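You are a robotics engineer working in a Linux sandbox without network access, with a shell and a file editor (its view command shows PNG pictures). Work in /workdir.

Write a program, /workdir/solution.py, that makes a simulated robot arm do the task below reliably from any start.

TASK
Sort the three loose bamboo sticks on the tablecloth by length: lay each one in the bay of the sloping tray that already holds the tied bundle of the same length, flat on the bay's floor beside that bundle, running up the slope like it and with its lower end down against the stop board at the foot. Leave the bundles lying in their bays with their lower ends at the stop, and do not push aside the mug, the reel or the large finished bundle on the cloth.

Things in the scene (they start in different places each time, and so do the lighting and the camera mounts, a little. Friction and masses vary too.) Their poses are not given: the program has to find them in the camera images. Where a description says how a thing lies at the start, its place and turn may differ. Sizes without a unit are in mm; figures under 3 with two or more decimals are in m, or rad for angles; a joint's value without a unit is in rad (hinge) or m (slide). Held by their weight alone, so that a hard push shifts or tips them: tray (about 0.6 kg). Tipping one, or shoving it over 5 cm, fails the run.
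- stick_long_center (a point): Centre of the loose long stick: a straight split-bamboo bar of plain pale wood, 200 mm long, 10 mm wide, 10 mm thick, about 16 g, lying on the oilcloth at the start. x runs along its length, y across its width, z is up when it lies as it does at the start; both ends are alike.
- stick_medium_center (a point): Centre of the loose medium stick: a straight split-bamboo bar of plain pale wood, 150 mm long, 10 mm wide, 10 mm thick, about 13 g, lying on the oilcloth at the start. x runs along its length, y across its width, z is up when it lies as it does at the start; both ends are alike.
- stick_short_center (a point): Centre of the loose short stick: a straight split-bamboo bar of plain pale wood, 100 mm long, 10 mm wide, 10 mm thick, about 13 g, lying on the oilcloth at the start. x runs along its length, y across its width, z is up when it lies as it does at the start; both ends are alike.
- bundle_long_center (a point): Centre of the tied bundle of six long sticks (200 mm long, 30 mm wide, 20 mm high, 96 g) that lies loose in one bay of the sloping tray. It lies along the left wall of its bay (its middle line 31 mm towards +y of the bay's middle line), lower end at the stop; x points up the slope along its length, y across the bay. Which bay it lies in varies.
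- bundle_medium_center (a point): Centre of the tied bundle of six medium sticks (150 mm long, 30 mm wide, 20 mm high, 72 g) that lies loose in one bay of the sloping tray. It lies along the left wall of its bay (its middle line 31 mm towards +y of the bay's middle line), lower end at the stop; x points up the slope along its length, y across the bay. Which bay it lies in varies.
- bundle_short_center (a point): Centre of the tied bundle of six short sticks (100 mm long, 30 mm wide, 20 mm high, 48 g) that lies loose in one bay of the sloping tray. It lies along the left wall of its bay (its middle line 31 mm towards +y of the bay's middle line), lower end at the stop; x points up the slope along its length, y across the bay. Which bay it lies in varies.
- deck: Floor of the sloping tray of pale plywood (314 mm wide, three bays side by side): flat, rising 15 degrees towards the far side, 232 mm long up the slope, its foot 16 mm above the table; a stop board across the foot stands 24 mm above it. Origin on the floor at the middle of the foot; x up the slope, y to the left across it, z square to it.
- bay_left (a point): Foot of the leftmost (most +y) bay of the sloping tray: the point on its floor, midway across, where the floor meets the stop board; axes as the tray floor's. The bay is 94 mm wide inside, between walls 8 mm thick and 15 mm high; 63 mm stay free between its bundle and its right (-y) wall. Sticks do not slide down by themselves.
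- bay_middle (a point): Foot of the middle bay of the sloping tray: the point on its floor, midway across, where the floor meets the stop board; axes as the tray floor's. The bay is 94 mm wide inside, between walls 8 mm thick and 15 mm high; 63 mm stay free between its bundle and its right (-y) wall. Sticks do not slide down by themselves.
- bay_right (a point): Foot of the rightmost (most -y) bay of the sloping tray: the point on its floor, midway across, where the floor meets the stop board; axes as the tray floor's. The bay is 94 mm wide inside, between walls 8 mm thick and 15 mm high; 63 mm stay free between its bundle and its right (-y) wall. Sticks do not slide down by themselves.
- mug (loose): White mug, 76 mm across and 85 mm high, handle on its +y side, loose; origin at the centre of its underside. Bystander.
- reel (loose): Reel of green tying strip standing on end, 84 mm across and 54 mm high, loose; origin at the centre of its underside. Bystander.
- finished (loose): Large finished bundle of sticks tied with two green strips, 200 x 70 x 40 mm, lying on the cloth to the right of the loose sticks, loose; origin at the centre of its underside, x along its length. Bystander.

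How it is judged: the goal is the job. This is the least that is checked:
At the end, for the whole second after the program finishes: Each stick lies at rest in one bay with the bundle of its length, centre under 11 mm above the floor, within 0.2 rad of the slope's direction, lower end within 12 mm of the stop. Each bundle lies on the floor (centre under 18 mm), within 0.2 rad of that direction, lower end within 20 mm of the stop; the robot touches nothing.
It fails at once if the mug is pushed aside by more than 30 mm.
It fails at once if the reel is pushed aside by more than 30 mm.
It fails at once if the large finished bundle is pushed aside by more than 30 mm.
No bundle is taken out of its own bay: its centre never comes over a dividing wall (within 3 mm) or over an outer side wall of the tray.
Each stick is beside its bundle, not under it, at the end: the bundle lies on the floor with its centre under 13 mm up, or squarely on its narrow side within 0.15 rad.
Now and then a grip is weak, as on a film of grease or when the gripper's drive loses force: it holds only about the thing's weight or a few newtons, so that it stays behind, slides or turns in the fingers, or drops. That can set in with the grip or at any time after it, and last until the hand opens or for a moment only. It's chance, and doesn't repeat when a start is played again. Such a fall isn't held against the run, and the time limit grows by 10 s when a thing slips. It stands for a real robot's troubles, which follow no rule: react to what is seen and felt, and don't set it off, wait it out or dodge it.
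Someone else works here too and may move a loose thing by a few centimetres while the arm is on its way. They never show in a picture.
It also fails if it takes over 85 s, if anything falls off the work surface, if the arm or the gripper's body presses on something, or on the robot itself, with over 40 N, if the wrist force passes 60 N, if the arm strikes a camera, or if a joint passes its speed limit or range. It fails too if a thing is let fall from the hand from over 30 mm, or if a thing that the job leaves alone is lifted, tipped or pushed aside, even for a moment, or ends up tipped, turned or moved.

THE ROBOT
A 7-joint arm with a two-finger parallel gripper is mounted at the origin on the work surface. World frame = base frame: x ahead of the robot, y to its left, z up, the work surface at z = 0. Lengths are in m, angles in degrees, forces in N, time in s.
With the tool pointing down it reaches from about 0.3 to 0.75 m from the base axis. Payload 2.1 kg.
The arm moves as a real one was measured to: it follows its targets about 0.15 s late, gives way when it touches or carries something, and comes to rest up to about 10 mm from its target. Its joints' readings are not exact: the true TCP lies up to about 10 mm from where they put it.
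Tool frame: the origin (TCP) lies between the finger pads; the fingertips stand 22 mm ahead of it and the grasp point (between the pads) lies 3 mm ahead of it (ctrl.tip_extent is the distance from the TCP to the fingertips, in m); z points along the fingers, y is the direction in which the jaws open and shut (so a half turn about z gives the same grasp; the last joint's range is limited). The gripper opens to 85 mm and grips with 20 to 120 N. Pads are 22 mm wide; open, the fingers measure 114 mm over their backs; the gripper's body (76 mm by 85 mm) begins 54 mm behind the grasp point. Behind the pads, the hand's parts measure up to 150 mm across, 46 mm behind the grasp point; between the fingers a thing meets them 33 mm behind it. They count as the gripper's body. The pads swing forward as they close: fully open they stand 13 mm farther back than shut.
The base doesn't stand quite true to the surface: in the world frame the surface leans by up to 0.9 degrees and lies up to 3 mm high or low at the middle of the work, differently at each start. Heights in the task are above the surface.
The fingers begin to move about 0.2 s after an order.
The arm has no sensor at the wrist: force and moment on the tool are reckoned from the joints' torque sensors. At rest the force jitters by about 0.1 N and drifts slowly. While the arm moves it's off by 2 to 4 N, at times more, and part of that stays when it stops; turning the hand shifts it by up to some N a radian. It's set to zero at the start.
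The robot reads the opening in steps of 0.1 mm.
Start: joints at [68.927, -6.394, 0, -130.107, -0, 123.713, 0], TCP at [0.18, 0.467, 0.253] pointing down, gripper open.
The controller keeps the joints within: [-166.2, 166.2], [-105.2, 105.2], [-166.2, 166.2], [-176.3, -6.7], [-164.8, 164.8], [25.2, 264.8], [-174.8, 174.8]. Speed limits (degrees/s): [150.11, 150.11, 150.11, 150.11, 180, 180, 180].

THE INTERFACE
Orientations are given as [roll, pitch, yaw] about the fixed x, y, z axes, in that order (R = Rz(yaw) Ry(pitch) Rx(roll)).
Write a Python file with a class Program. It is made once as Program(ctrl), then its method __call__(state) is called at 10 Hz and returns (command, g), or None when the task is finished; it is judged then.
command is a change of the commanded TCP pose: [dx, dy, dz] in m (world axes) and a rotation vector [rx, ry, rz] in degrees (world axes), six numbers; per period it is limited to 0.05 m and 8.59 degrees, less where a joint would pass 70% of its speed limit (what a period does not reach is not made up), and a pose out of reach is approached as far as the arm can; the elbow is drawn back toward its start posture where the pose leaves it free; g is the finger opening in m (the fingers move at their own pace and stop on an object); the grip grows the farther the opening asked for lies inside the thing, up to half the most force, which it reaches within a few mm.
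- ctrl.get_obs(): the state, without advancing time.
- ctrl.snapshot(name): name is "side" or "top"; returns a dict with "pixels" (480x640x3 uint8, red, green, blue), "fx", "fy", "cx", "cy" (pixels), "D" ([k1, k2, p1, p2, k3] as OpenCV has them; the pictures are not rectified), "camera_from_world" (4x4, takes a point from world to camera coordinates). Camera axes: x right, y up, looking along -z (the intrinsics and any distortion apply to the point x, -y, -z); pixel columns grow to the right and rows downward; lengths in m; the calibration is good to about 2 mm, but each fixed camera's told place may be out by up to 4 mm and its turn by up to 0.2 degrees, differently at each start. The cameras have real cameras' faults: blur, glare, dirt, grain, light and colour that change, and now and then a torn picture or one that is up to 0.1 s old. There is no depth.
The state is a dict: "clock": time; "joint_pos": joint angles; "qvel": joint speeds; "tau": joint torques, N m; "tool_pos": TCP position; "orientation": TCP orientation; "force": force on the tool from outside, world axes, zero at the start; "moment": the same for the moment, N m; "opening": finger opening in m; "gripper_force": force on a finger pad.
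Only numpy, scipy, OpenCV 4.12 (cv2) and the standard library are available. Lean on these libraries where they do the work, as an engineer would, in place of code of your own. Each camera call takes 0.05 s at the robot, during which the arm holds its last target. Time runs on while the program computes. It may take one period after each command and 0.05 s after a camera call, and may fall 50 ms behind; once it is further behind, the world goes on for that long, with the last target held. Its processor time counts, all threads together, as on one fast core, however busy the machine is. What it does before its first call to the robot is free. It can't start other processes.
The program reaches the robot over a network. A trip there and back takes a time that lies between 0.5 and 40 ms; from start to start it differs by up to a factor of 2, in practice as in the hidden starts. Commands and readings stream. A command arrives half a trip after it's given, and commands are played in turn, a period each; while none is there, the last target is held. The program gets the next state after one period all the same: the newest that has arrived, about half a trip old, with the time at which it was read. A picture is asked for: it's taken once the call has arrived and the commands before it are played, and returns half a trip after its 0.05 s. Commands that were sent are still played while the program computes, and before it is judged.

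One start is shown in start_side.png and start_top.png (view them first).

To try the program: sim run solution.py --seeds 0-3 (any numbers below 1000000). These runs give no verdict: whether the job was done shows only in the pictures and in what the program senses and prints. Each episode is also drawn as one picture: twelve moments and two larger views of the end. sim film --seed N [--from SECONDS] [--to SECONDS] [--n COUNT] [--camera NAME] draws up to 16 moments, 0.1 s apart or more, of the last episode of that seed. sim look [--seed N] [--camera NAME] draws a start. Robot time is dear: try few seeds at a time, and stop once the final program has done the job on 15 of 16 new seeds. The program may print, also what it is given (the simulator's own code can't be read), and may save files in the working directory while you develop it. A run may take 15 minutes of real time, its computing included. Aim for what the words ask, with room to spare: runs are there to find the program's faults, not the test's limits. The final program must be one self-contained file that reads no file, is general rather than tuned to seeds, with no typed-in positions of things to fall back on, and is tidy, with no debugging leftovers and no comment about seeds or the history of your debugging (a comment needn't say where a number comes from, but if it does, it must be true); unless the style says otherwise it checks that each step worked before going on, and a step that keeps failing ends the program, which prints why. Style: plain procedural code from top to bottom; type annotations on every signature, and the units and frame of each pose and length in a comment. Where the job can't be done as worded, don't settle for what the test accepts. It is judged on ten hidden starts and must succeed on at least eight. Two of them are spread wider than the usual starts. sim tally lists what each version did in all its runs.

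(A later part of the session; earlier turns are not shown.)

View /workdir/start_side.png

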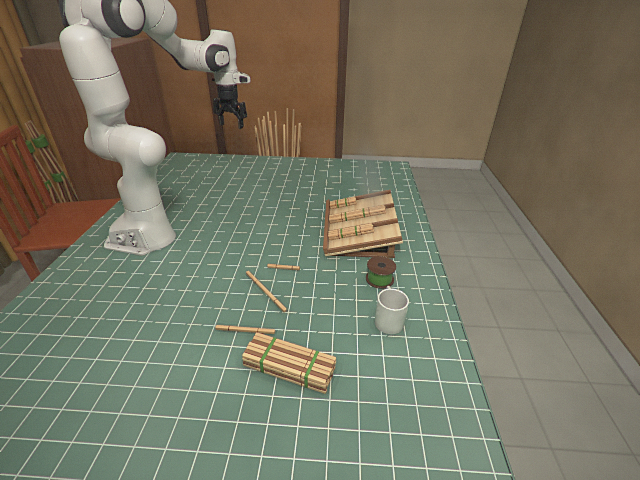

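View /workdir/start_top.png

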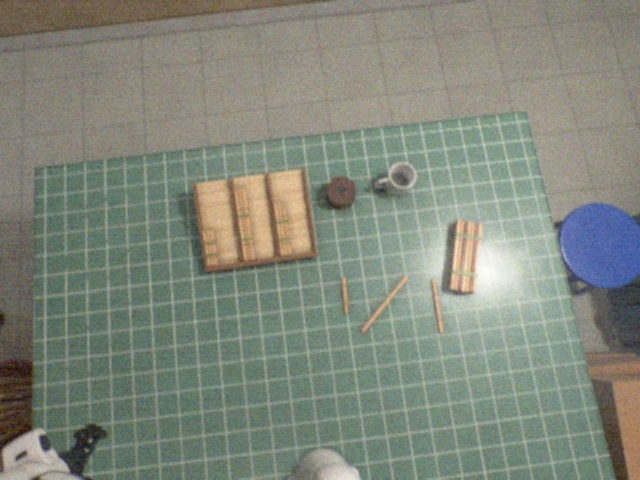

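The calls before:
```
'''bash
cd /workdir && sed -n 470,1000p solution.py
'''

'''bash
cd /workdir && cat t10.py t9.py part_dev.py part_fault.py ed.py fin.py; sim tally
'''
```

```text
    return sample(view.evidence, line) - flanks


def stick_contrast(view: View, poses: Array, length: float) -> Array:
    """For each stick pose: the contrast along the stick, and the contrast across each of its two ends."""
    near = np.array([0.002, 0.006, 0.012]) / length  # share of the length either side of an end
    stations = np.concatenate([near, -near, 1 - near, 1 + near, np.linspace(0.08, 0.92, 14)])
    values = ridge(view, stick_ends(poses, length), stations)
    first_in, first_out, last_in, last_out = np.maximum(values[:, :12], 0).reshape(-1, 4, 3).mean(2).T
    return np.stack([values[:, 12:].mean(1), first_in - first_out, last_in - last_out], 1)


def stick_score(views: list[View], poses: Array, length: float) -> Array:
    """How well each stick pose fits these views."""
    return sum(stick_contrast(view, poses, length) @ [1.0, 0.4, 0.4] for view in views)


def fit_stick(views: list[View], seeds: Array, likely: Array, length: float) -> Array:
    """The best stick pose near the seeds; in directions that no camera sees it stays at the likely pose."""
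    def best_of(poses: Array) -> Array:
        straying = np.linalg.norm(stick_ends(poses, length) - stick_ends(likely, length), axis=2).mean(1)  # m
        return poses[np.argmax(stick_score(views, poses, length) - 5.0 * straying)]

    pose = best_of(seeds)
    moves = np.array(list(product((0, -1, 1), repeat=5))) * [1, 1, 1, 2 / length, 2 / length]
    for stride in (0.003, 0.002, 0.002, 0.001, 0.001, 0.0005):  # m
        pose = best_of(pose + moves * stride)
    return pose


def is_seen(views: list[View], pose: Array, length: float) -> bool:
    """Whether the stick's body and each of its ends show in at least one of the views."""
    body, *ends = np.max([stick_contrast(view, pose[None], length)[0] for view in views], axis=0)
    return body > SEEN and min(ends) > 0.25 * body


def stick_candidates(view: View, tray: Tray) -> Array:
    """Stick poses, flat on the cloth or the tray's floor, along the streaks of evidence in one view."""
    crest = cv2.GaussianBlur(view.evidence, (0, 0), 1.0)
    crest[crest < 0.9 * cv2.dilate(crest, disc(3))] = 0
    pixels = np.argwhere(crest > SEEN)[:, ::-1]
    up, floor_normal = np.array([0.0, 0.0, 1.0]), tray_rotation(tray).apply([0, 0, 1])
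    on_floor = back_project(view, pixels, tray_to_world(tray, up * THICKNESS / 2), floor_normal)
    in_tray = over_tray(tray, on_floor)[:, None]
    centres = np.where(in_tray, on_floor, back_project(view, pixels, up * THICKNESS / 2, up))  # m, world
    normals = np.where(in_tray, floor_normal, up)
    keep = np.flatnonzero(np.all((centres[:, :2] > (WORK_X[0], WORK_Y[0])) & (centres[:, :2] < (WORK_X[1], WORK_Y[1])), 1))
    keep = keep[::1 + len(keep) // 900]
    if len(keep) == 0:
        return np.empty((0, 5))
    yaws = np.radians(np.arange(-90, 90, 5))
    axes = np.cross(np.stack([-np.sin(yaws), np.cos(yaws), 0 * yaws], 1), normals[keep, None])
    poses = stick_pose(np.broadcast_to(centres[keep, None], axes.shape), axes)
    streak = ridge(view, stick_ends(poses.reshape(-1, 5), 0.09), np.linspace(0, 1, 8)).mean(1).reshape(len(keep), -1)
    poses = poses[np.arange(len(keep)), streak.argmax(1)][streak.max(1) > SEEN / 2]
    return np.concatenate([poses + [0, 0, 0, turn, 0] for turn in np.radians([-2, 0, 2])])


def lifted_copies(view: View, pose: Array, length: float) -> Array:
    """Stick poses that look the same in this view but have one or both ends higher or lower."""
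    up = np.array([0.0, 0.0, 1.0])
    lifts = np.arange(-0.012, 0.06, 0.004)  # m, world
    rays = [[back_project(view, project(view, end), end + up * lift, up) for lift in lifts]
            for end in stick_ends(pose, length)]
    ends = np.array(list(product(*rays)))
    return stick_pose(ends.mean(1), ends[:, 1] - ends[:, 0])


def search_sticks(scene: Scene, names: list[str]) -> dict[str, Array]:
    """The poses of those of the named sticks that show anywhere in the evidence, taking the clearest first."""
    if not names:
        return {}
    views = [scene.top, scene.side]
    candidates = [stick_candidates(view, scene.tray) for view in views]
    fits = []
    for name, (view, poses) in product(names, zip(views, candidates)):
        if len(poses) == 0:
            continue
        length = LENGTHS[name]
        flat = poses[np.argmax(stick_score([view], poses, length))]
        pose = fit_stick(views, lifted_copies(view, flat, length), flat, length)
        if over_tray(scene.tray, pose[:3]):  # its ends may not show on the bundles, and walls hide much from the side
            seen = stick_contrast(scene.top, pose[None], length)[0, 0] > SEEN
        else:
            seen = is_seen(views, pose, length)
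        if seen and stick_ends(pose, length)[:, 2].min() > -0.015:
            fits.append((stick_score(views, pose[None], length)[0], name, pose))
    sticks = {}
    for _, name, pose in sorted(fits, key=lambda fit: -fit[0]):
        if name not in sticks and not any(same_line(pose, other) for other in sticks.values()):
            sticks[name] = pose
    return sticks


def same_line(pose: Array, other: Array) -> bool:
    """Whether two stick poses describe overlapping parts of one stick."""
    axis, apart = stick_axis(pose), other[:3] - pose[:3]
    return (abs(axis @ stick_axis(other)) > 0.98 and abs(apart @ axis) < 0.08
            and abs(np.cross(axis, apart)[2]) < 0.8 * THICKNESS)


def take_scene(ctrl: Any) -> Scene:
    """Both cameras' pictures, with the tray found in them."""
    top, side = take_view(ctrl, "top"), take_view(ctrl, "side")
    tray = fit_tray(top)
    return Scene(top, align_side(side, tray), tray)


def find_sticks(scene: Scene, empty: Scene, bays: dict[str, float], jobs: dict[str, Job]) -> dict[str, Array]:
    """The pose of each stick that can be seen, looking wherever its history may have left it."""
    views = [scene.top, scene.side]
    for view in views:
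        view.evidence = cloth_evidence(view, scene.tray)
    sticks = search_sticks(scene, [name for name, job in jobs.items() if not job.laid])
    sticks = {name: pose for name, pose in sticks.items()
              if jobs[name].tries == 0 or not touches_tray(scene.tray, pose, LENGTHS[name])}
    handled = [name for name, job in jobs.items() if job.tries > 0 and name not in sticks]
    if handled:
        for view, empty_view in zip(views, (empty.top, empty.side)):
            view.change = tray_change(view, scene.tray, empty_view, empty.tray)
        in_lanes = {name: stick_in_lane(scene, bays[name], LENGTHS[name]) for name in handled}
        sticks.update({name: pose for name, pose in in_lanes.items() if pose is not None})
    dropped = [name for name in handled if name not in sticks and not jobs[name].laid]
    if dropped:
        rest = Scene(replace(scene.top), replace(scene.side), scene.tray)
        for view in (rest.top, rest.side):
            view.evidence = np.maximum(view.evidence, change_evidence(view, scene.tray))
            for name, pose in sticks.items():  # rub out the sticks already accounted for
                first, last = np.round(project(view, stick_ends(pose, LENGTHS[name]))).astype(int).tolist()
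                cv2.line(view.evidence, first, last, 0.0, 9)
        sticks.update(search_sticks(rest, dropped))
    return sticks


def is_in_place(pose: Array, length: float, tray: Tray, bay: float, max_gap: float) -> bool:
    """Whether a stick lies flat in the free lane of a bay (y in m, tray), within max_gap (m) of the stop."""
    x, y, z = world_to_tray(tray, stick_ends(pose, length)).T
    return bool(-STOP_THICKNESS < x.min() < max_gap and np.abs(y - bay - LANE_OFFSET).max() < LANE_HALF_WIDTH
                and abs(y[1] - y[0]) < MAX_SKEW * length and z.mean() < THICKNESS)


# ---------------------------------------------------------------- choosing a grasp

def bystander_points(scene: Scene) -> Array:
    """Points (m, world) at the heights of the bystanders' tops that neither camera sees as cloth."""
    solids = []
    for view in (scene.top, scene.side):
        red, green, _ = cv2.split(cv2.GaussianBlur(view.image, (0, 0), 1.0))
        redness = np.log((red + 10) / (green + 10))
        solid = np.uint8(redness > 0.45 * table_level(view, redness, 35))
        solids.append(cv2.morphologyEx(solid, cv2.MORPH_OPEN, disc(3)))
    top, side = (cv2.morphologyEx(cv2.morphologyEx(solid, cv2.MORPH_CLOSE, disc(5)), cv2.MORPH_OPEN, disc(13))
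                 for solid in solids)
    red = np.ascontiguousarray(scene.top.image[..., 0])
    wood = np.uint8((warmth_map(scene.top) > 0.25) & (red > 1.1 * table_level(scene.top, red, 50)))
    wood = cv2.morphologyEx(cv2.morphologyEx(wood, cv2.MORPH_CLOSE, disc(7)), cv2.MORPH_OPEN, disc(13))
    not_wood = top * (1 - cv2.dilate(wood, disc(15)))
    points = []
    for height, mask in ((0.040, top), (0.054, not_wood), (0.083, not_wood)):  # m, world: bundle, reel, mug
        grid = table_grid(np.arange(*WORK_X, 0.004), np.arange(*WORK_Y, 0.004), height)
        solid = sample(mask, project(scene.top, grid)) & sample(side, project(scene.side, grid))
        points.append(grid[(solid > 0) & ~over_tray(scene.tray, grid, margin=0.05)])
    return np.concatenate(points)


def tray_points(tray: Tray, bays: dict[str, float]) -> Array:
    """Points (m, world) along the upper edges of the tray's walls, stop board and bundles."""
    edges = [([x, -DECK_HALF_WIDTH, STOP_HEIGHT], [x, DECK_HALF_WIDTH, STOP_HEIGHT]) for x in (0.0, -STOP_THICKNESS)]
    for name, bay in bays.items():
        edges += [([0, bay + y, WALL_HEIGHT], [DECK_LENGTH, bay + y, WALL_HEIGHT]) for y in (-0.055, -0.047, 0.047, 0.055)]
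        edges += [([0, bay + BUNDLE_OFFSET + y, BUNDLE_HEIGHT], [LENGTHS[name], bay + BUNDLE_OFFSET + y, BUNDLE_HEIGHT])
                  for y in (-0.015, 0.0, 0.015)]
    return tray_to_world(tray, np.concatenate([np.linspace(first, last, 50) for first, last in edges]))


def tool_turn(yaw: float, pitch: float, roll: float = 0.0) -> Rotation:
    """The tool's orientation (world) above a stick with this heading and rise, rolled about the stick (rad)."""
    return Rotation.from_euler("xyz", [roll, -pitch, yaw]) * POINTING_DOWN


def resting_pose(pose: Array, length: float, tray: Tray) -> Optional[Array]:
    """A stick's pose made exactly flat on the tray's floor or the cloth, or None if it lies on something else."""
    ends = stick_ends(pose, length)  # m, world
    in_tray = bool(over_tray(tray, pose[:3]))
    ends = world_to_tray(tray, ends) if in_tray else ends
    if ends[:, 2].max() > 0.018:
        return None
    ends[:, 2] = THICKNESS / 2
    ends = tray_to_world(tray, ends) if in_tray else ends
    return stick_pose(ends.mean(0), ends[1] - ends[0])


def plan_grasp(pose: Array, length: float, tray: Tray, obstacles: Array) -> Grasp:
    """The place on a stick, and the opening, that leave the hand most room among the obstacles (m, world)."""
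    pose = stick_pose(pose[:3], stick_axis(pose) * np.copysign(1.0, np.cos(pose[3])))
    flat = resting_pose(pose, length, tray)
    pose = pose if flat is None else flat
    turn = tool_turn(pose[3], np.clip(pose[4], -SLOPE, SLOPE))
    underside = pose[:3] + turn.apply([0, 0, THICKNESS / 2])  # m, world
    axes = turn.as_matrix()
    points = (obstacles - underside) @ axes  # m, tool axes
    x, y, z = points[(points[:, 2] < -0.002) & (np.linalg.norm(points, axis=1) < 0.22)].T
    backs, sides = np.interp(-z, PROFILE_HEIGHTS, PROFILE_BACKS), np.interp(-z, PROFILE_HEIGHTS, PROFILE_SIDES)
    most = round((length / 2 - 0.03) / 0.01)
    grasps = []
    for along, aside, opening in product(0.01 * np.arange(-most, most + 1), (0, -0.004, 0.004, -0.008, 0.008), GRASP_OPENINGS):
        room = np.maximum(np.abs(x - along) - sides, np.abs(y - aside) - opening / 2 - backs).min(initial=1.0)
        merit = min(room, (opening - THICKNESS) / 2 - abs(aside)) - 0.12 * (abs(along) + abs(aside))
        grasps.append(Grasp(underside + axes @ [along, aside, 0], turn, opening, -along, flat is not None, merit))
    return max(grasps, key=lambda grasp: grasp.merit)


def choose_grasp(scene: Scene, bays: dict[str, float], sticks: dict[str, Array], names: list[str]) -> tuple[str, Grasp]:
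    """Of the named sticks the one with most room around it, and its grasp."""
    fixed = [bystander_points(scene), tray_points(scene.tray, bays)]
    grasps = {}
    for name in names:
        others = [np.linspace(*stick_ends(pose, LENGTHS[other]), 40) + [0, 0, THICKNESS / 2]
                  + side * tool_turn(pose[3], 0.0).apply([0, THICKNESS / 2, 0])
                  for other, pose in sticks.items() if other != name for side in (-1, 1)]
        grasps[name] = plan_grasp(sticks[name], LENGTHS[name], scene.tray, np.concatenate(fixed + others))
    return max(grasps.items(), key=lambda item: item[1].merit)


# ---------------------------------------------------------------- moving

def measured_turn(state: dict) -> Rotation:
    """The tool's orientation (world) as the robot reads it."""
    return Rotation.from_euler("xyz", state["orientation"], degrees=True)


def step(arm: Arm, goal: Array, turn: Rotation) -> Steps:
    """One period toward a TCP goal (m, world), trimming out what the arm lacks across its line of motion."""
    due, due_turn = arm.trail[0]
    motion, error = goal - due, due - arm.state["tool_pos"]
    distance = np.linalg.norm(motion)
    if distance < 0.05 and (turn * due_turn.inv()).magnitude() < 0.03:
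        if distance > 0.001:
            error -= motion * (error @ motion) / distance ** 2
        twist = (due_turn * measured_turn(arm.state).inv()).as_rotvec()
        arm.trim += np.concatenate([0.25 * np.clip(error, -0.006, 0.006), 0.15 * np.clip(twist, -0.03, 0.03)])
    elif distance > 0.08:
        arm.trim *= 0.8  # what was learned at the last place does not hold at the next
    target, target_turn = goal + arm.trim[:3], Rotation.from_rotvec(arm.trim[3:]) * turn
    target = arm.sent + (target - arm.sent) * MAX_STRIDE / max(np.linalg.norm(target - arm.sent), MAX_STRIDE)
    command = np.concatenate([target - arm.sent, (target_turn * arm.sent_turn.inv()).as_rotvec(degrees=True)])
    arm.goal, arm.turn, arm.sent, arm.sent_turn = goal, turn, target, target_turn
    arm.trail = (arm.trail + [(goal, turn)])[-LAG_PERIODS:]
    yield command, arm.opening
    if arm.holding and arm.state["opening"] < GRIP_READINGS[0] / 2:
        arm.holding = False
        raise StepFailed("the stick slipped out of the fingers")


def hold(arm: Arm, duration: float) -> Steps:
    """Keep the goal for a time (s)."""
    for _ in range(round(duration / PERIOD)):
        yield from step(arm, arm.goal, arm.turn)


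def settle(arm: Arm, tolerance: float) -> Steps:
    """Wait until the TCP is within a tolerance (m) of its goal, or twice that along the fingers."""
    yield from hold(arm, LAG_PERIODS * PERIOD)
    for _ in range(30):
        x, y, z = arm.turn.inv().apply(arm.goal - arm.state["tool_pos"])  # m, tool
        if np.hypot(x, y) < tolerance and abs(z) < 2 * tolerance:
            return
        yield from hold(arm, PERIOD)
    raise StepFailed("the arm does not reach its goal")


def halt(arm: Arm, direction: Array, backoff: float) -> None:
    """End a motion along a direction (world) where the TCP is, taking the command back by backoff (m).

    The rest of the command's lead goes into the trim: the joints' friction holds it, and taking it all
    back would make the arm spring away.
    """
    lead = (arm.goal - arm.state["tool_pos"]) @ direction  # m
    arm.goal = arm.goal - lead * direction
    arm.trim[:3] += (lead - backoff) * direction
    arm.trail = [(arm.goal, arm.turn)] * LAG_PERIODS


def move(arm: Arm, goal: Array, turn: Rotation, speed: float = TOP_SPEED, inward: bool = False) -> Steps:
    """Swing smoothly round the base to a TCP goal (m, world) at up to speed (m/s), if inward then close to the base."""
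    first, last = (np.array([np.hypot(x, y), np.arctan2(y, x), z]) for x, y, z in (arm.goal, goal))  # m, rad, m
    shares = np.linspace(0.0, 1.0, 41)
    radius, angle, height = np.linspace(first, last, len(shares)).T
    swing = last[1] - first[1]
    if inward:
        radius -= 4 * shares * (1 - shares) * np.clip(radius.mean() - NEAREST_REACH, 0.0, 0.2 * abs(swing))
    path = np.stack([radius * np.cos(angle), radius * np.sin(angle), height], 1)  # m, world
    first_turn, twist = arm.turn, (turn * arm.turn.inv()).as_rotvec()
    turning = max(abs(swing), np.linalg.norm(twist), 1.05 * np.linalg.norm(twist - [0, 0, swing]))  # rad
    least = max(turning / TOP_TURN_RATE, 2 * PERIOD) / (len(shares) - 1)  # s for each piece of the path
    times = np.append(0.0, np.cumsum(np.maximum(np.linalg.norm(np.diff(path, axis=0), axis=1) / speed, least)))
    pace = np.convolve(np.ones(int(np.ceil(times[-1] / PERIOD))), [1, 2, 2, 2, 1])
    for share in np.interp(np.cumsum(pace) / pace.sum() * times[-1], times, shares):
        point = np.array([np.interp(share, shares, coordinate) for coordinate in path.T])
        yield from step(arm, point, Rotation.from_rotvec(twist * share) * first_turn)


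def lower(arm: Arm, target: Array, beyond: float, limit: float = TOUCH_FORCE) -> Steps:
    """Go straight toward the TCP point where contact is due (m, world), slowing near it, until a force (N) is felt.

    Returns how far short of that point it was felt (m), or None if nothing was felt up to beyond (m) past it.
    """
    direction = (target - arm.goal) / np.linalg.norm(target - arm.goal)
    speed, pushes = 0.0, [-arm.state["force"] @ direction]
    while True:
        remaining = (target - arm.goal) @ direction  # m
        speed = min(speed + 0.04, np.clip(3.0 * (remaining - 0.008), TOUCH_SPEED, 0.14))
        yield from step(arm, arm.goal + direction * speed * PERIOD, arm.turn)
        short = (target - arm.state["tool_pos"]) @ direction
        push = -arm.state["force"] @ direction
        felt = push - np.median(pushes[-10:]) > (limit if short < 0.025 else max(limit, BUMP_FORCE))
        touched = felt or (not arm.holding and arm.state["gripper_force"] > 0.8)
        if touched or short < -beyond or remaining < -beyond - 0.025:
            halt(arm, direction, LAG_PERIODS * PERIOD * speed + 0.002)
            return short if touched else None
        pushes.append(push)


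def creep(arm: Arm, direction: Array, mark: Array) -> Steps:
    """Move slowly in a direction (world) until the TCP passes a mark (m, world), and halt."""
    while (arm.state["tool_pos"] - mark) @ direction < 0:
        if (arm.goal - mark) @ direction > 0.03:
            halt(arm, direction, 0.03)
            raise StepFailed("the hand is held back")
        yield from step(arm, arm.goal + direction * TOUCH_SPEED * PERIOD, arm.turn)
    halt(arm, direction, 0.005)


def rise(arm: Arm) -> Steps:
    """Draw the hand back along its fingers, gently at first, up to travel height."""
    back = arm.turn.apply([0, 0, -1])
    if arm.goal[2] < TRAVEL_HEIGHT - 0.01:
        for stride in (0.003, 0.005, 0.007, 0.009):  # m
            yield from step(arm, arm.goal + back * stride, arm.turn)
        distance = max((TRAVEL_HEIGHT - arm.goal[2]) / back[2], 0.025)
        yield from move(arm, arm.goal + back * distance, arm.turn, speed=0.25)


def release(arm: Arm) -> Steps:
    """Open the fingers just clear of the stick."""
    arm.holding, arm.opening = False, RELEASE_OPENING
    yield from hold(arm, 0.4)
    for _ in range(15):
        if arm.state["opening"] > RELEASE_OPENING - 0.002:
            return
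        yield from hold(arm, PERIOD)
    raise StepFailed("the fingers do not open")


# ---------------------------------------------------------------- the steps of the job

def glance(ctrl: Any, scene: Scene) -> View:
    """A new picture from the side camera, which sees under the hand, calibrated like the scene's."""
    side = replace(take_view(ctrl, "side"), matrix=scene.side.matrix)
    side.evidence = wood_evidence(side)
    return side


def check_unmoved(ctrl: Any, scene: Scene, pose: Array, length: float) -> None:
    """Make sure that a stick on the cloth is still where the scene shows it."""
    before = stick_score([scene.side], pose[None], length)[0]
    if before > 2 * SEEN and stick_score([glance(ctrl, scene)], pose[None], length)[0] < 0.5 * before:
        raise StepFailed("the stick has been moved")


def learn_cloth_offset(arm: Arm, scene: Scene, pose: Array, length: float) -> None:
    """The closing fingers have drawn a stick to their middle: correct the arm's cloth offset by where it is now."""
    across = tool_turn(pose[3], 0.0).apply([0, 1, 0])  # world
    shifts = np.arange(-0.03, 0.03, 0.001)  # m
    poses = pose + shifts[:, None] * [*across, 0, 0]
    before, after = (gaussian_filter1d(stick_contrast(view, poses, length)[:, 0], 2.0)
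                     for view in (scene.side, glance(arm.ctrl, scene)))
    if min(before.max(), after.max()) > SEEN:
        shift = shifts[after.argmax()] - shifts[before.argmax()]
        error = (pose[:3] - arm.state["tool_pos"] - arm.cloth_offset) @ across + shift  # m
        arm.cloth_offset += 0.8 * np.clip(error, -0.015, 0.015) * across


def pick(arm: Arm, scene: Scene, pose: Array, length: float, grasp: Grasp, first_try: bool) -> Steps:
    """Take a stick with the fingertips down on what it lies on, and lift it to travel height."""
    fingers = grasp.turn.apply([0, 0, 1])
    by_tray = grasp.tips[1] > scene.tray.y - DECK_HALF_WIDTH or over_tray(scene.tray, grasp.tips)
    on_cloth = not touches_tray(scene.tray, pose, length)
    target = grasp.tips - TIP * fingers - (arm.tray_offset if by_tray else arm.cloth_offset)  # TCP (m, world)
    arm.opening = grasp.opening
    yield from move(arm, target + fingers * min((TRAVEL_HEIGHT - target[2]) / fingers[2], -0.07), grasp.turn)
    yield from settle(arm, 0.008)
    if on_cloth and first_try:
        check_unmoved(arm.ctrl, scene, pose, length)
    swing = PAD_SWING * (grasp.opening / FULL_OPENING) ** 2.3  # how far the pads advance as they close (m)
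    short = yield from lower(arm, target, swing + (0.018 if grasp.flat else 0.010))
    if short is not None:
        if short > 0.018:
            raise StepFailed("the hand met something above the stick")
        arm.goal = arm.goal - 0.6 * swing * fingers
    arm.opening = SHUT
    yield from hold(arm, 0.4)
    for _ in range(10):
        before = arm.state["opening"]
        yield from hold(arm, PERIOD)
        if before < grasp.opening - 0.002 and before - arm.state["opening"] < 0.0005:
            break
    if not GRIP_READINGS[0] < arm.state["opening"] < GRIP_READINGS[1]:
        closed = arm.state["opening"]
        arm.opening = grasp.opening
        yield from hold(arm, 0.6)
        raise StepFailed(f"the fingers closed to {closed * 1000:.1f} mm, which is not a stick")
    arm.holding = True
    if on_cloth and not by_tray:
        learn_cloth_offset(arm, scene, pose, length)
    yield from rise(arm)


def free_spot(tray: Tray, distance: float, y: float) -> Array:
    """A TCP point (m, world) at travel height, a distance (m) before the tray's foot, near y (m, world)."""
    spot = tray_to_world(tray, np.array([-distance, y - tray.y, 0.0]))
    return np.array([spot[0], max(y, np.sqrt(max(NEAREST_REACH ** 2 - spot[0] ** 2, 0.0))), TRAVEL_HEIGHT - 0.01])


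def inspect(arm: Arm, tray: Tray, length: float, along: float, tries: int) -> Steps:
    """Show the held stick to both cameras over the cloth in front of the tray, and update the arm's tray offset.

    along is the expected x of the stick's centre (m, tool). Returns the tray, that x as measured, and the
    angle (rad) by which the stick's upper end has turned toward the wrist.
    """
    spot = free_spot(tray, 0.045 + length / 2 + along, SHOWING_YS[tries % len(SHOWING_YS)])
    yield from move(arm, spot, tool_turn(tray.yaw, 0.0, SHOWING_ROLL), inward=True)
    yield from hold(arm, 0.6)
    scene = take_scene(arm.ctrl)
    position = (arm.state["tool_pos"] + arm.ctrl.get_obs()["tool_pos"]) / 2  # TCP during the pictures (m, world)
    views = [scene.top, scene.side]
    for view in views:
        view.evidence = wood_evidence(view)
    turn = measured_turn(arm.state)
    held = np.array([along, 0.0, TIP - THICKNESS / 2])  # the stick's centre (m, tool)
    likely = stick_pose(position + turn.apply(held) + arm.tray_offset, turn.apply([1, 0, 0]))
    across = np.arange(-0.016, 0.017, 0.004)
    guesses = np.array(list(product(np.arange(-0.04, 0.041, 0.01), across, across, np.arange(-0.3, 0.31, 0.075))))
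    axes = np.stack([np.cos(guesses[:, 3]), 0 * guesses[:, 3], np.sin(guesses[:, 3])], 1)
    pose = fit_stick(views, stick_pose(likely[:3] + turn.apply(guesses[:, :3]), turn.apply(axes)), likely, length)
    if not is_seen(views, pose, length):
        raise StepFailed("the stick does not sit squarely in the fingers")
    seen = turn.inv().apply(pose[:3] - position)  # the stick's centre (m, tool)
    held[0] = seen[0]
    arm.tray_offset = turn.apply(seen - held)
    axis = turn.inv().apply(stick_axis(pose))
    return scene.tray, held[0], np.arctan2(-axis[2], axis[0])


def place(arm: Arm, tray: Tray, bay: float, length: float, along: float, tilt: float, leeway: float) -> Steps:
    """Lay the held stick in the free lane of a bay (y in m, tray), slide it to the stop and let go.

    along is the x of the stick's centre (m, tool), tilt how far it has turned in the fingers (rad), and
    leeway how far above the floor the first contact may come (m).
    """
    uphill, _, normal = tray_rotation(tray).as_matrix().T
    turn = tool_turn(tray.yaw, SLOPE - tilt)
    grip = tray_to_world(tray, np.array([LANDING_GAP + length / 2 - along, bay + LANE_OFFSET, THICKNESS / 2]))
    target = grip - turn.apply([0, 0, TIP - THICKNESS / 2]) - arm.tray_offset  # TCP (m, world)
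    yield from move(arm, target + 0.06 * normal + 0.012 * uphill, turn, speed=0.3)
    yield from settle(arm, 0.006)
    short = yield from lower(arm, target, 0.018)
    if short is None or short > leeway:
        raise StepFailed("the stick did not come down on the bay's floor")
    yield from slide_to_stop(arm, target - LANDING_GAP * uphill, uphill, normal)
    yield from release(arm)


def slide_to_stop(arm: Arm, end: Array, uphill: Array, normal: Array) -> Steps:
    """Slide the stick down the slope until the TCP is just past end (m, world), where the stick meets the stop.

    So as not to drag the tray, the fingertips are taken just off the floor and the grip is made so light that
    the pads slip along the stick once it is at the stop.
    """
    arm.opening = THICKNESS - 0.0002
    landed = arm.state["tool_pos"]  # m, world
    yield from hold(arm, 0.2)
    yield from creep(arm, normal, landed + 0.0015 * normal)
    yield from hold(arm, PERIOD)
    arm.opening += np.clip((arm.state["gripper_force"] - LIGHT_GRIP) / GRIP_STIFFNESS, 0.0, 0.0003)
    arm.goal = arm.goal + normal * (SLIDING_HEIGHT - (arm.goal - landed) @ normal)
    yield from creep(arm, -uphill, end - 0.002 * uphill)
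    arm.goal = arm.goal - (SLIDING_HEIGHT - 0.001) * normal


def deliver(arm: Arm, tray: Tray, bay: float, length: float, grasp: Grasp, tries: int) -> Steps:
    """Inspect the held stick and place it in a bay (y in m, tray); if that fails with it still held, once more."""
    along = grasp.along
    leeway = 0.016 if grasp.flat else 0.024  # m; a raised stick is gripped deeper, so the fingertips land before it
    for again in (False, True):
        try:
            tray, along, tilt = yield from inspect(arm, tray, length, along, tries + again)
            yield from place(arm, tray, bay, length, along, tilt, leeway)
            return
        except StepFailed as failure:
            if again or not arm.holding:
                raise
            print(f"At {arm.state['clock']:.1f} s, {failure}; looking at it again.")
        arm.opening = SHUT
        yield from rise(arm)


def put_down(arm: Arm, tray: Tray) -> Steps:
    """Lay a badly held stick on the cloth before the tray, coming down aslant so that a hanging stick swings flat."""
    arm.opening = SHUT
    yield from rise(arm)
    yield from move(arm, free_spot(tray, 0.19, SHOWING_YS[0]), tool_turn(tray.yaw, 0.0))
    yield from hold(arm, 0.3)
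    target = arm.goal + arm.turn.apply([0.05, 0, arm.goal[2] - TIP])  # TCP (m, world)
    arm.opening = THICKNESS - 0.0005
    yield from lower(arm, target, 0.015, BUMP_FORCE)
    yield from release(arm)


def withdraw(arm: Arm, tray: Optional[Tray], lookout: Array) -> Steps:
    """Empty the hand and go back to the lookout (m, world), from where the arm hides nothing."""
    if arm.holding:
        try:
            yield from put_down(arm, tray)
        except StepFailed as failure:
            print(f"While putting the stick down, {failure}.")
    if np.linalg.norm(arm.goal - lookout) > 0.01:
        yield from rise(arm)
        yield from move(arm, lookout, tool_turn(0.0, 0.0))
    yield from hold(arm, 0.2)
```

```text
import pickle
src=open('solution.py').read().replace("    if totals[-1][0] - totals","    DB['bay']=totals[-1][0]-totals[-2][0]\n    if totals[-1][0] - totals").replace("    if np.median(np.abs(fit.fun))","    DB['res']=np.median(np.abs(fit.fun));DB['blur']=fit.x[3]\n    if np.median(np.abs(fit.fun))").replace("    if tray is None:\n","    DB['match']=best\n    if tray is None:\n")
DB={};exec(src);np.set_printoptions(precision=2,suppress=True,linewidth=200)
class C:
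    def __init__(s,g): s.g=g;s.i=0
    def snapshot(s,n): s.i+=1; return s.g[n][s.i%3]
ims=[]
for line in open('hmap.txt'):
    seed,fn=line.split();g=pickle.load(open(fn,'rb'));DB.clear()
    im=take_view(C(g),'top').image[...,::-1].astype(np.uint8).copy()
    try:
        sc=take_scene(C(g));bays=read_bays(sc);st=find_sticks(sc,sc,bays,{n:Job() for n in LENGTHS})
        gs={n:choose_grasp(sc,bays,st,[n])[1] for n in st}
        print(seed,np.array([sc.tray.x,sc.tray.y,sc.tray.yaw]),{k:round(float(v),2) for k,v in DB.items()},len(st),'merit',[int(x.merit*1e3) for x in gs.values()],'flat',all(x.flat for x in gs.values()),'minc',np.min([[stick_contrast(v,p[None],LENGTHS[n])[0,0] for v in (sc.top,sc.side)] for n,p in st.items()],0))
        P=lambda p:tuple(np.int32(project(sc.top,p)+.5))
        for q in outline_pixels(sc.top,sc.tray).mean(2).reshape(-1,2): cv2.circle(im,tuple(np.int32(q+.5)),1,(0,0,255),-1)
        for n,b in bays.items(): cv2.circle(im,P(tray_to_world(sc.tray,np.array([LENGTHS[n],b+.031,.02]))),2,(255,0,0),-1)
        for n,p in st.items():
            for q in stick_ends(p,LENGTHS[n]): cv2.circle(im,P(q),2,(255,0,0),-1)
            gr=gs[n];d=gr.turn.apply([0,gr.opening/2,0]);cv2.line(im,P(gr.tips+d),P(gr.tips-d),(0,0,0),1)
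    except StepFailed as e: print(seed,'FAIL',e,DB)
    im=im[140:380,120:510];cv2.putText(im,seed,(3,14),0,.5,(0,0,255),2);ims.append(im)
cv2.imwrite('o.png',np.vstack([np.hstack(ims[i:i+5]) for i in range(0,40,5)]))
from ev import *
rows=[]
for spec in sys.argv[1:]:
    fn,i,name=spec.split(':')
    S=scenes(fn);e=S[0][2];bays=read_bays(e);sc=[s for s in S if not s[1]][int(i)][2]
    jobs={n:Job(tries=int(n==name)) for n in LENGTHS}
    st=find_sticks(sc,e,bays,jobs);print(spec,st.get(name));r=[]
    views=[sc.top,sc.side]
    for v,w in zip(views,(e.top,e.side)):
        v.change=tray_change(v,sc.tray,w,e.tray);v.evidence=np.maximum(v.evidence,change_evidence(v,sc.tray))
        for n,p in st.items():
            if n!=name: cv2.line(v.evidence,*np.round(project(v,stick_ends(p,LENGTHS[n]))).astype(int).tolist(),0.,9)
    for v in views:
        c=stick_candidates(v,sc.tray);L=LENGTHS[name];f=c[np.argmax(stick_score([v],c,L))];p=fit_stick(views,lifted_copies(v,f,L),f,L)
        print('  ',f,p,[stick_contrast(w,p[None],L)[0] for w in views],world_to_tray(sc.tray,stick_ends(p,L))[:,2]*1e3)
    for v,h in ((sc.top,80),(sc.side,55)):
        u,w=project(v,tray_to_world(sc.tray,np.array([.09,0,0]))).astype(int);k=200/h
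        for im in (v.image[...,::-1],np.dstack([v.evidence*255]*3)):
            im=cv2.resize(im[w-h:w+h,u-h:u+h],None,fx=k,fy=k,interpolation=cv2.INTER_CUBIC).clip(0,255).astype(np.uint8)
            if name in st:
                for q in project(v,stick_ends(st[name],LENGTHS[name])): cv2.circle(im,tuple(np.int32((q-[u-h,w-h]+.5)*k)),3,(255,0,0),-1)
            r.append(im)
    rows.append(np.hstack(r))
cv2.imwrite('o.png',np.vstack(rows))


# ---- development logging
import pickle, sys, time, os
LOG=[];REC=[]
def _wrap(name):
    f=globals()[name]
    def g(*a,**k):
        r=f(*a,**k); clock=ARM[0].state['clock']
        if name=='take_view': REC.append((clock,name,a[1],(np.uint8(r.image),r.matrix,r.focal)))
        elif name=='choose_grasp': print(f'{clock:.1f} grasp',r[0],r[1].tips.round(3),r[1].opening,round(r[1].along,3),round(r[1].merit,4))
        elif name=='is_in_place':
            e=world_to_tray(a[2],stick_ends(a[0],a[1]))-[0,a[3]+LANE_OFFSET,0]
            if over_tray(a[2],a[0][:3]): print(f'{clock:.1f}  in tray',a[1],(e[:,:2]*1e3).round().tolist(),r)
        elif name=='learn_cloth_offset': print(f'{clock:.1f} cloth offset',(a[0].cloth_offset*1e3).round(1))
        elif name=='fit_tray': REC.append((clock,name,r.x,r.y,r.yaw))
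        return r
    globals()[name]=g
for n in ('take_view','choose_grasp','is_in_place','fit_tray','learn_cloth_offset'): _wrap(n)
def _wrapg(name):
    f=globals()[name]
    def g(*a,**k):
        r=yield from f(*a,**k); arm=ARM[0]; clock=arm.state['clock']
        if name=='inspect': print(f'{clock:.1f} inspect tray',np.round([r[0].x*1e3,r[0].y*1e3,np.degrees(r[0].yaw)],1),'along',round((r[1]-a[3])*1e3,1),'tilt',round(np.degrees(r[2]),1),'eye',(arm.tray_offset*1e3).round(1)); REC.append((clock,name,a[2],a[3],arm.state))
        if name=='lower':
            print(f'{clock:.1f} touch early by',r and round(r*1e3,1))
        return r
    globals()[name]=g
for n in ('inspect','lower'): _wrapg(n)
ARM=[]
_P=Program
class Program(_P):
    def __call__(s,st):
        ARM[:]=[s.arm]
        try: r=_P.__call__(s,st)
        except Exception:
            import traceback; print(traceback.format_exc()); r=None
        g=s.steps;tag=[]
        while g is not None and g.gi_frame is not None:
            if g.gi_code.co_name not in('g','step','sort_sticks'): tag.append(g.gi_code.co_name)
            g=g.gi_yieldfrom
        LOG.append(('/'.join(tag),st,s.arm.goal.copy(),s.arm.turn.as_quat(),s.arm.trim.copy(),s.arm.opening))
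        if r is None or st['clock']>83 and not hasattr(s,'saved'):
            s.saved=1
            t=[x for x in REC if x[1]=='fit_tray']
            if t: print('tray shift',(np.subtract(t[-1][2:],t[0][2:])*[1e3,1e3,57.3]).round(1))
            fn='/workdir/data/r_%d_%d.pkl'%(t[0][2]*1e3,t[0][3]*1e3) if t else '/workdir/data/r_x.pkl'
            pickle.dump((LOG,REC),open(fn,'wb')); print(fn)
        return r

# fault injection: the first stick is mislaid in a way that depends on the start
_place=place; DONE=[]
def place(arm,tray,bay,length,along,tilt,leeway):
    if DONE:
        yield from _place(arm,tray,bay,length,along,tilt,leeway); return
    DONE.append(1); mode=MODES.get(int(tray.y*100+.0),0); print('FAULT',mode)
    uphill,_,normal=tray_rotation(tray).as_matrix().T
    if mode==0: c,yaw=[length/2+.025,bay+LANE_OFFSET+.004,.005],.08       # in lane, gap
    if mode==1: c,yaw=[.12,.0-.0155,.024],.9       # across walls
    if mode==2: c,yaw=[.13,(bay+.102 if bay<.05 else bay-.102)+LANE_OFFSET,.005],-.1   # wrong bay
    if mode==3: c,yaw=[-.02,.0-.0155,.03],.3   # leaning on the stop
    turn=Rotation.from_rotvec(normal*yaw)*tool_turn(tray.yaw,SLOPE-tilt)
    target=tray_to_world(tray,np.array(c))-turn.apply([along,0,TIP-.005])-arm.tray_offset
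    yield from move(arm,target+.06*normal,turn,speed=.3); yield from settle(arm,.006)
    yield from lower(arm,target,.01); yield from release(arm)
    raise StepFailed('injected')
def cut(s,a,b,new): 
    i=s.index(a);j=s.index(b,i); return s[:i]+new+s[j:]
def rep(s,a,b):
    assert a in s,a
    return s.replace(a,b)
from ev import *
ims=[]
for fn in sys.argv[1:]:
    S=scenes(fn);sc=S[-1][2];r=[]
    grid=table_grid(np.arange(.245,-.025,-.0008),np.arange(.17,-.17,-.0008),.01)
    a=cv2.remap(sc.top.image,np.float32(project(sc.top,tray_to_world(sc.tray,grid))),None,cv2.INTER_CUBIC)
    u,w=project(sc.side,tray_to_world(sc.tray,np.array([.11,0,0]))).astype(int)
    b=cv2.resize(sc.side.image[w-40:w+40,u-56:u+56],(473,a.shape[0]),interpolation=cv2.INTER_CUBIC)
    im=np.hstack([a,b]).clip(0,255).astype(np.uint8)[...,::-1].copy();cv2.putText(im,fn[-11:-4],(5,15),0,.5,(255,0,0),2);ims.append(im)
if len(ims)%2: ims.append(ims[0]*0)
cv2.imwrite('o.png',np.vstack([np.hstack(ims[i:i+2]) for i in range(0,len(ims),2)]))
version 1, grab.py: 10 runs, on seeds 0-9; peak wrist force 0 N, highest fall 0 mm, largest shift of a thing to be left alone 0 mm
version 2, probe.py: 1 runs, on seeds 0; peak wrist force 11 N, highest fall 0 mm, largest shift of a thing to be left alone 0 mm
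version 3, dev.py: 1 runs, on seeds 0; peak wrist force 16 N, highest fall 0 mm, largest shift of a thing to be left alone 0 mm
version 4, dev.py: 1 runs, on seeds 0; peak wrist force 18 N, highest fall 0 mm, largest shift of a thing to be left alone 0 mm
version 5, dev.py: 4 runs, on seeds 1-4; peak wrist force 22 N, highest fall 0 mm, largest shift of a thing to be left alone 0 mm
version 6, dev.py: 4 runs, on seeds 4-7; peak wrist force 15 N, highest fall 1 mm, largest shift of a thing to be left alone 0 mm
version 7, dev.py: 6 runs, on seeds 8-13; peak wrist force 27 N, highest fall 2 mm, largest shift of a thing to be left alone 0 mm
version 8, dev.py: 4 runs, on seeds 0-3; peak wrist force 17 N, highest fall 2 mm, largest shift of a thing to be left alone 0 mm
version 9, grab.py: 40 runs, on seeds 100-139; peak wrist force 0 N, highest fall 0 mm, largest shift of a thing to be left alone 0 mm
The program as it stands hasn't run.
```

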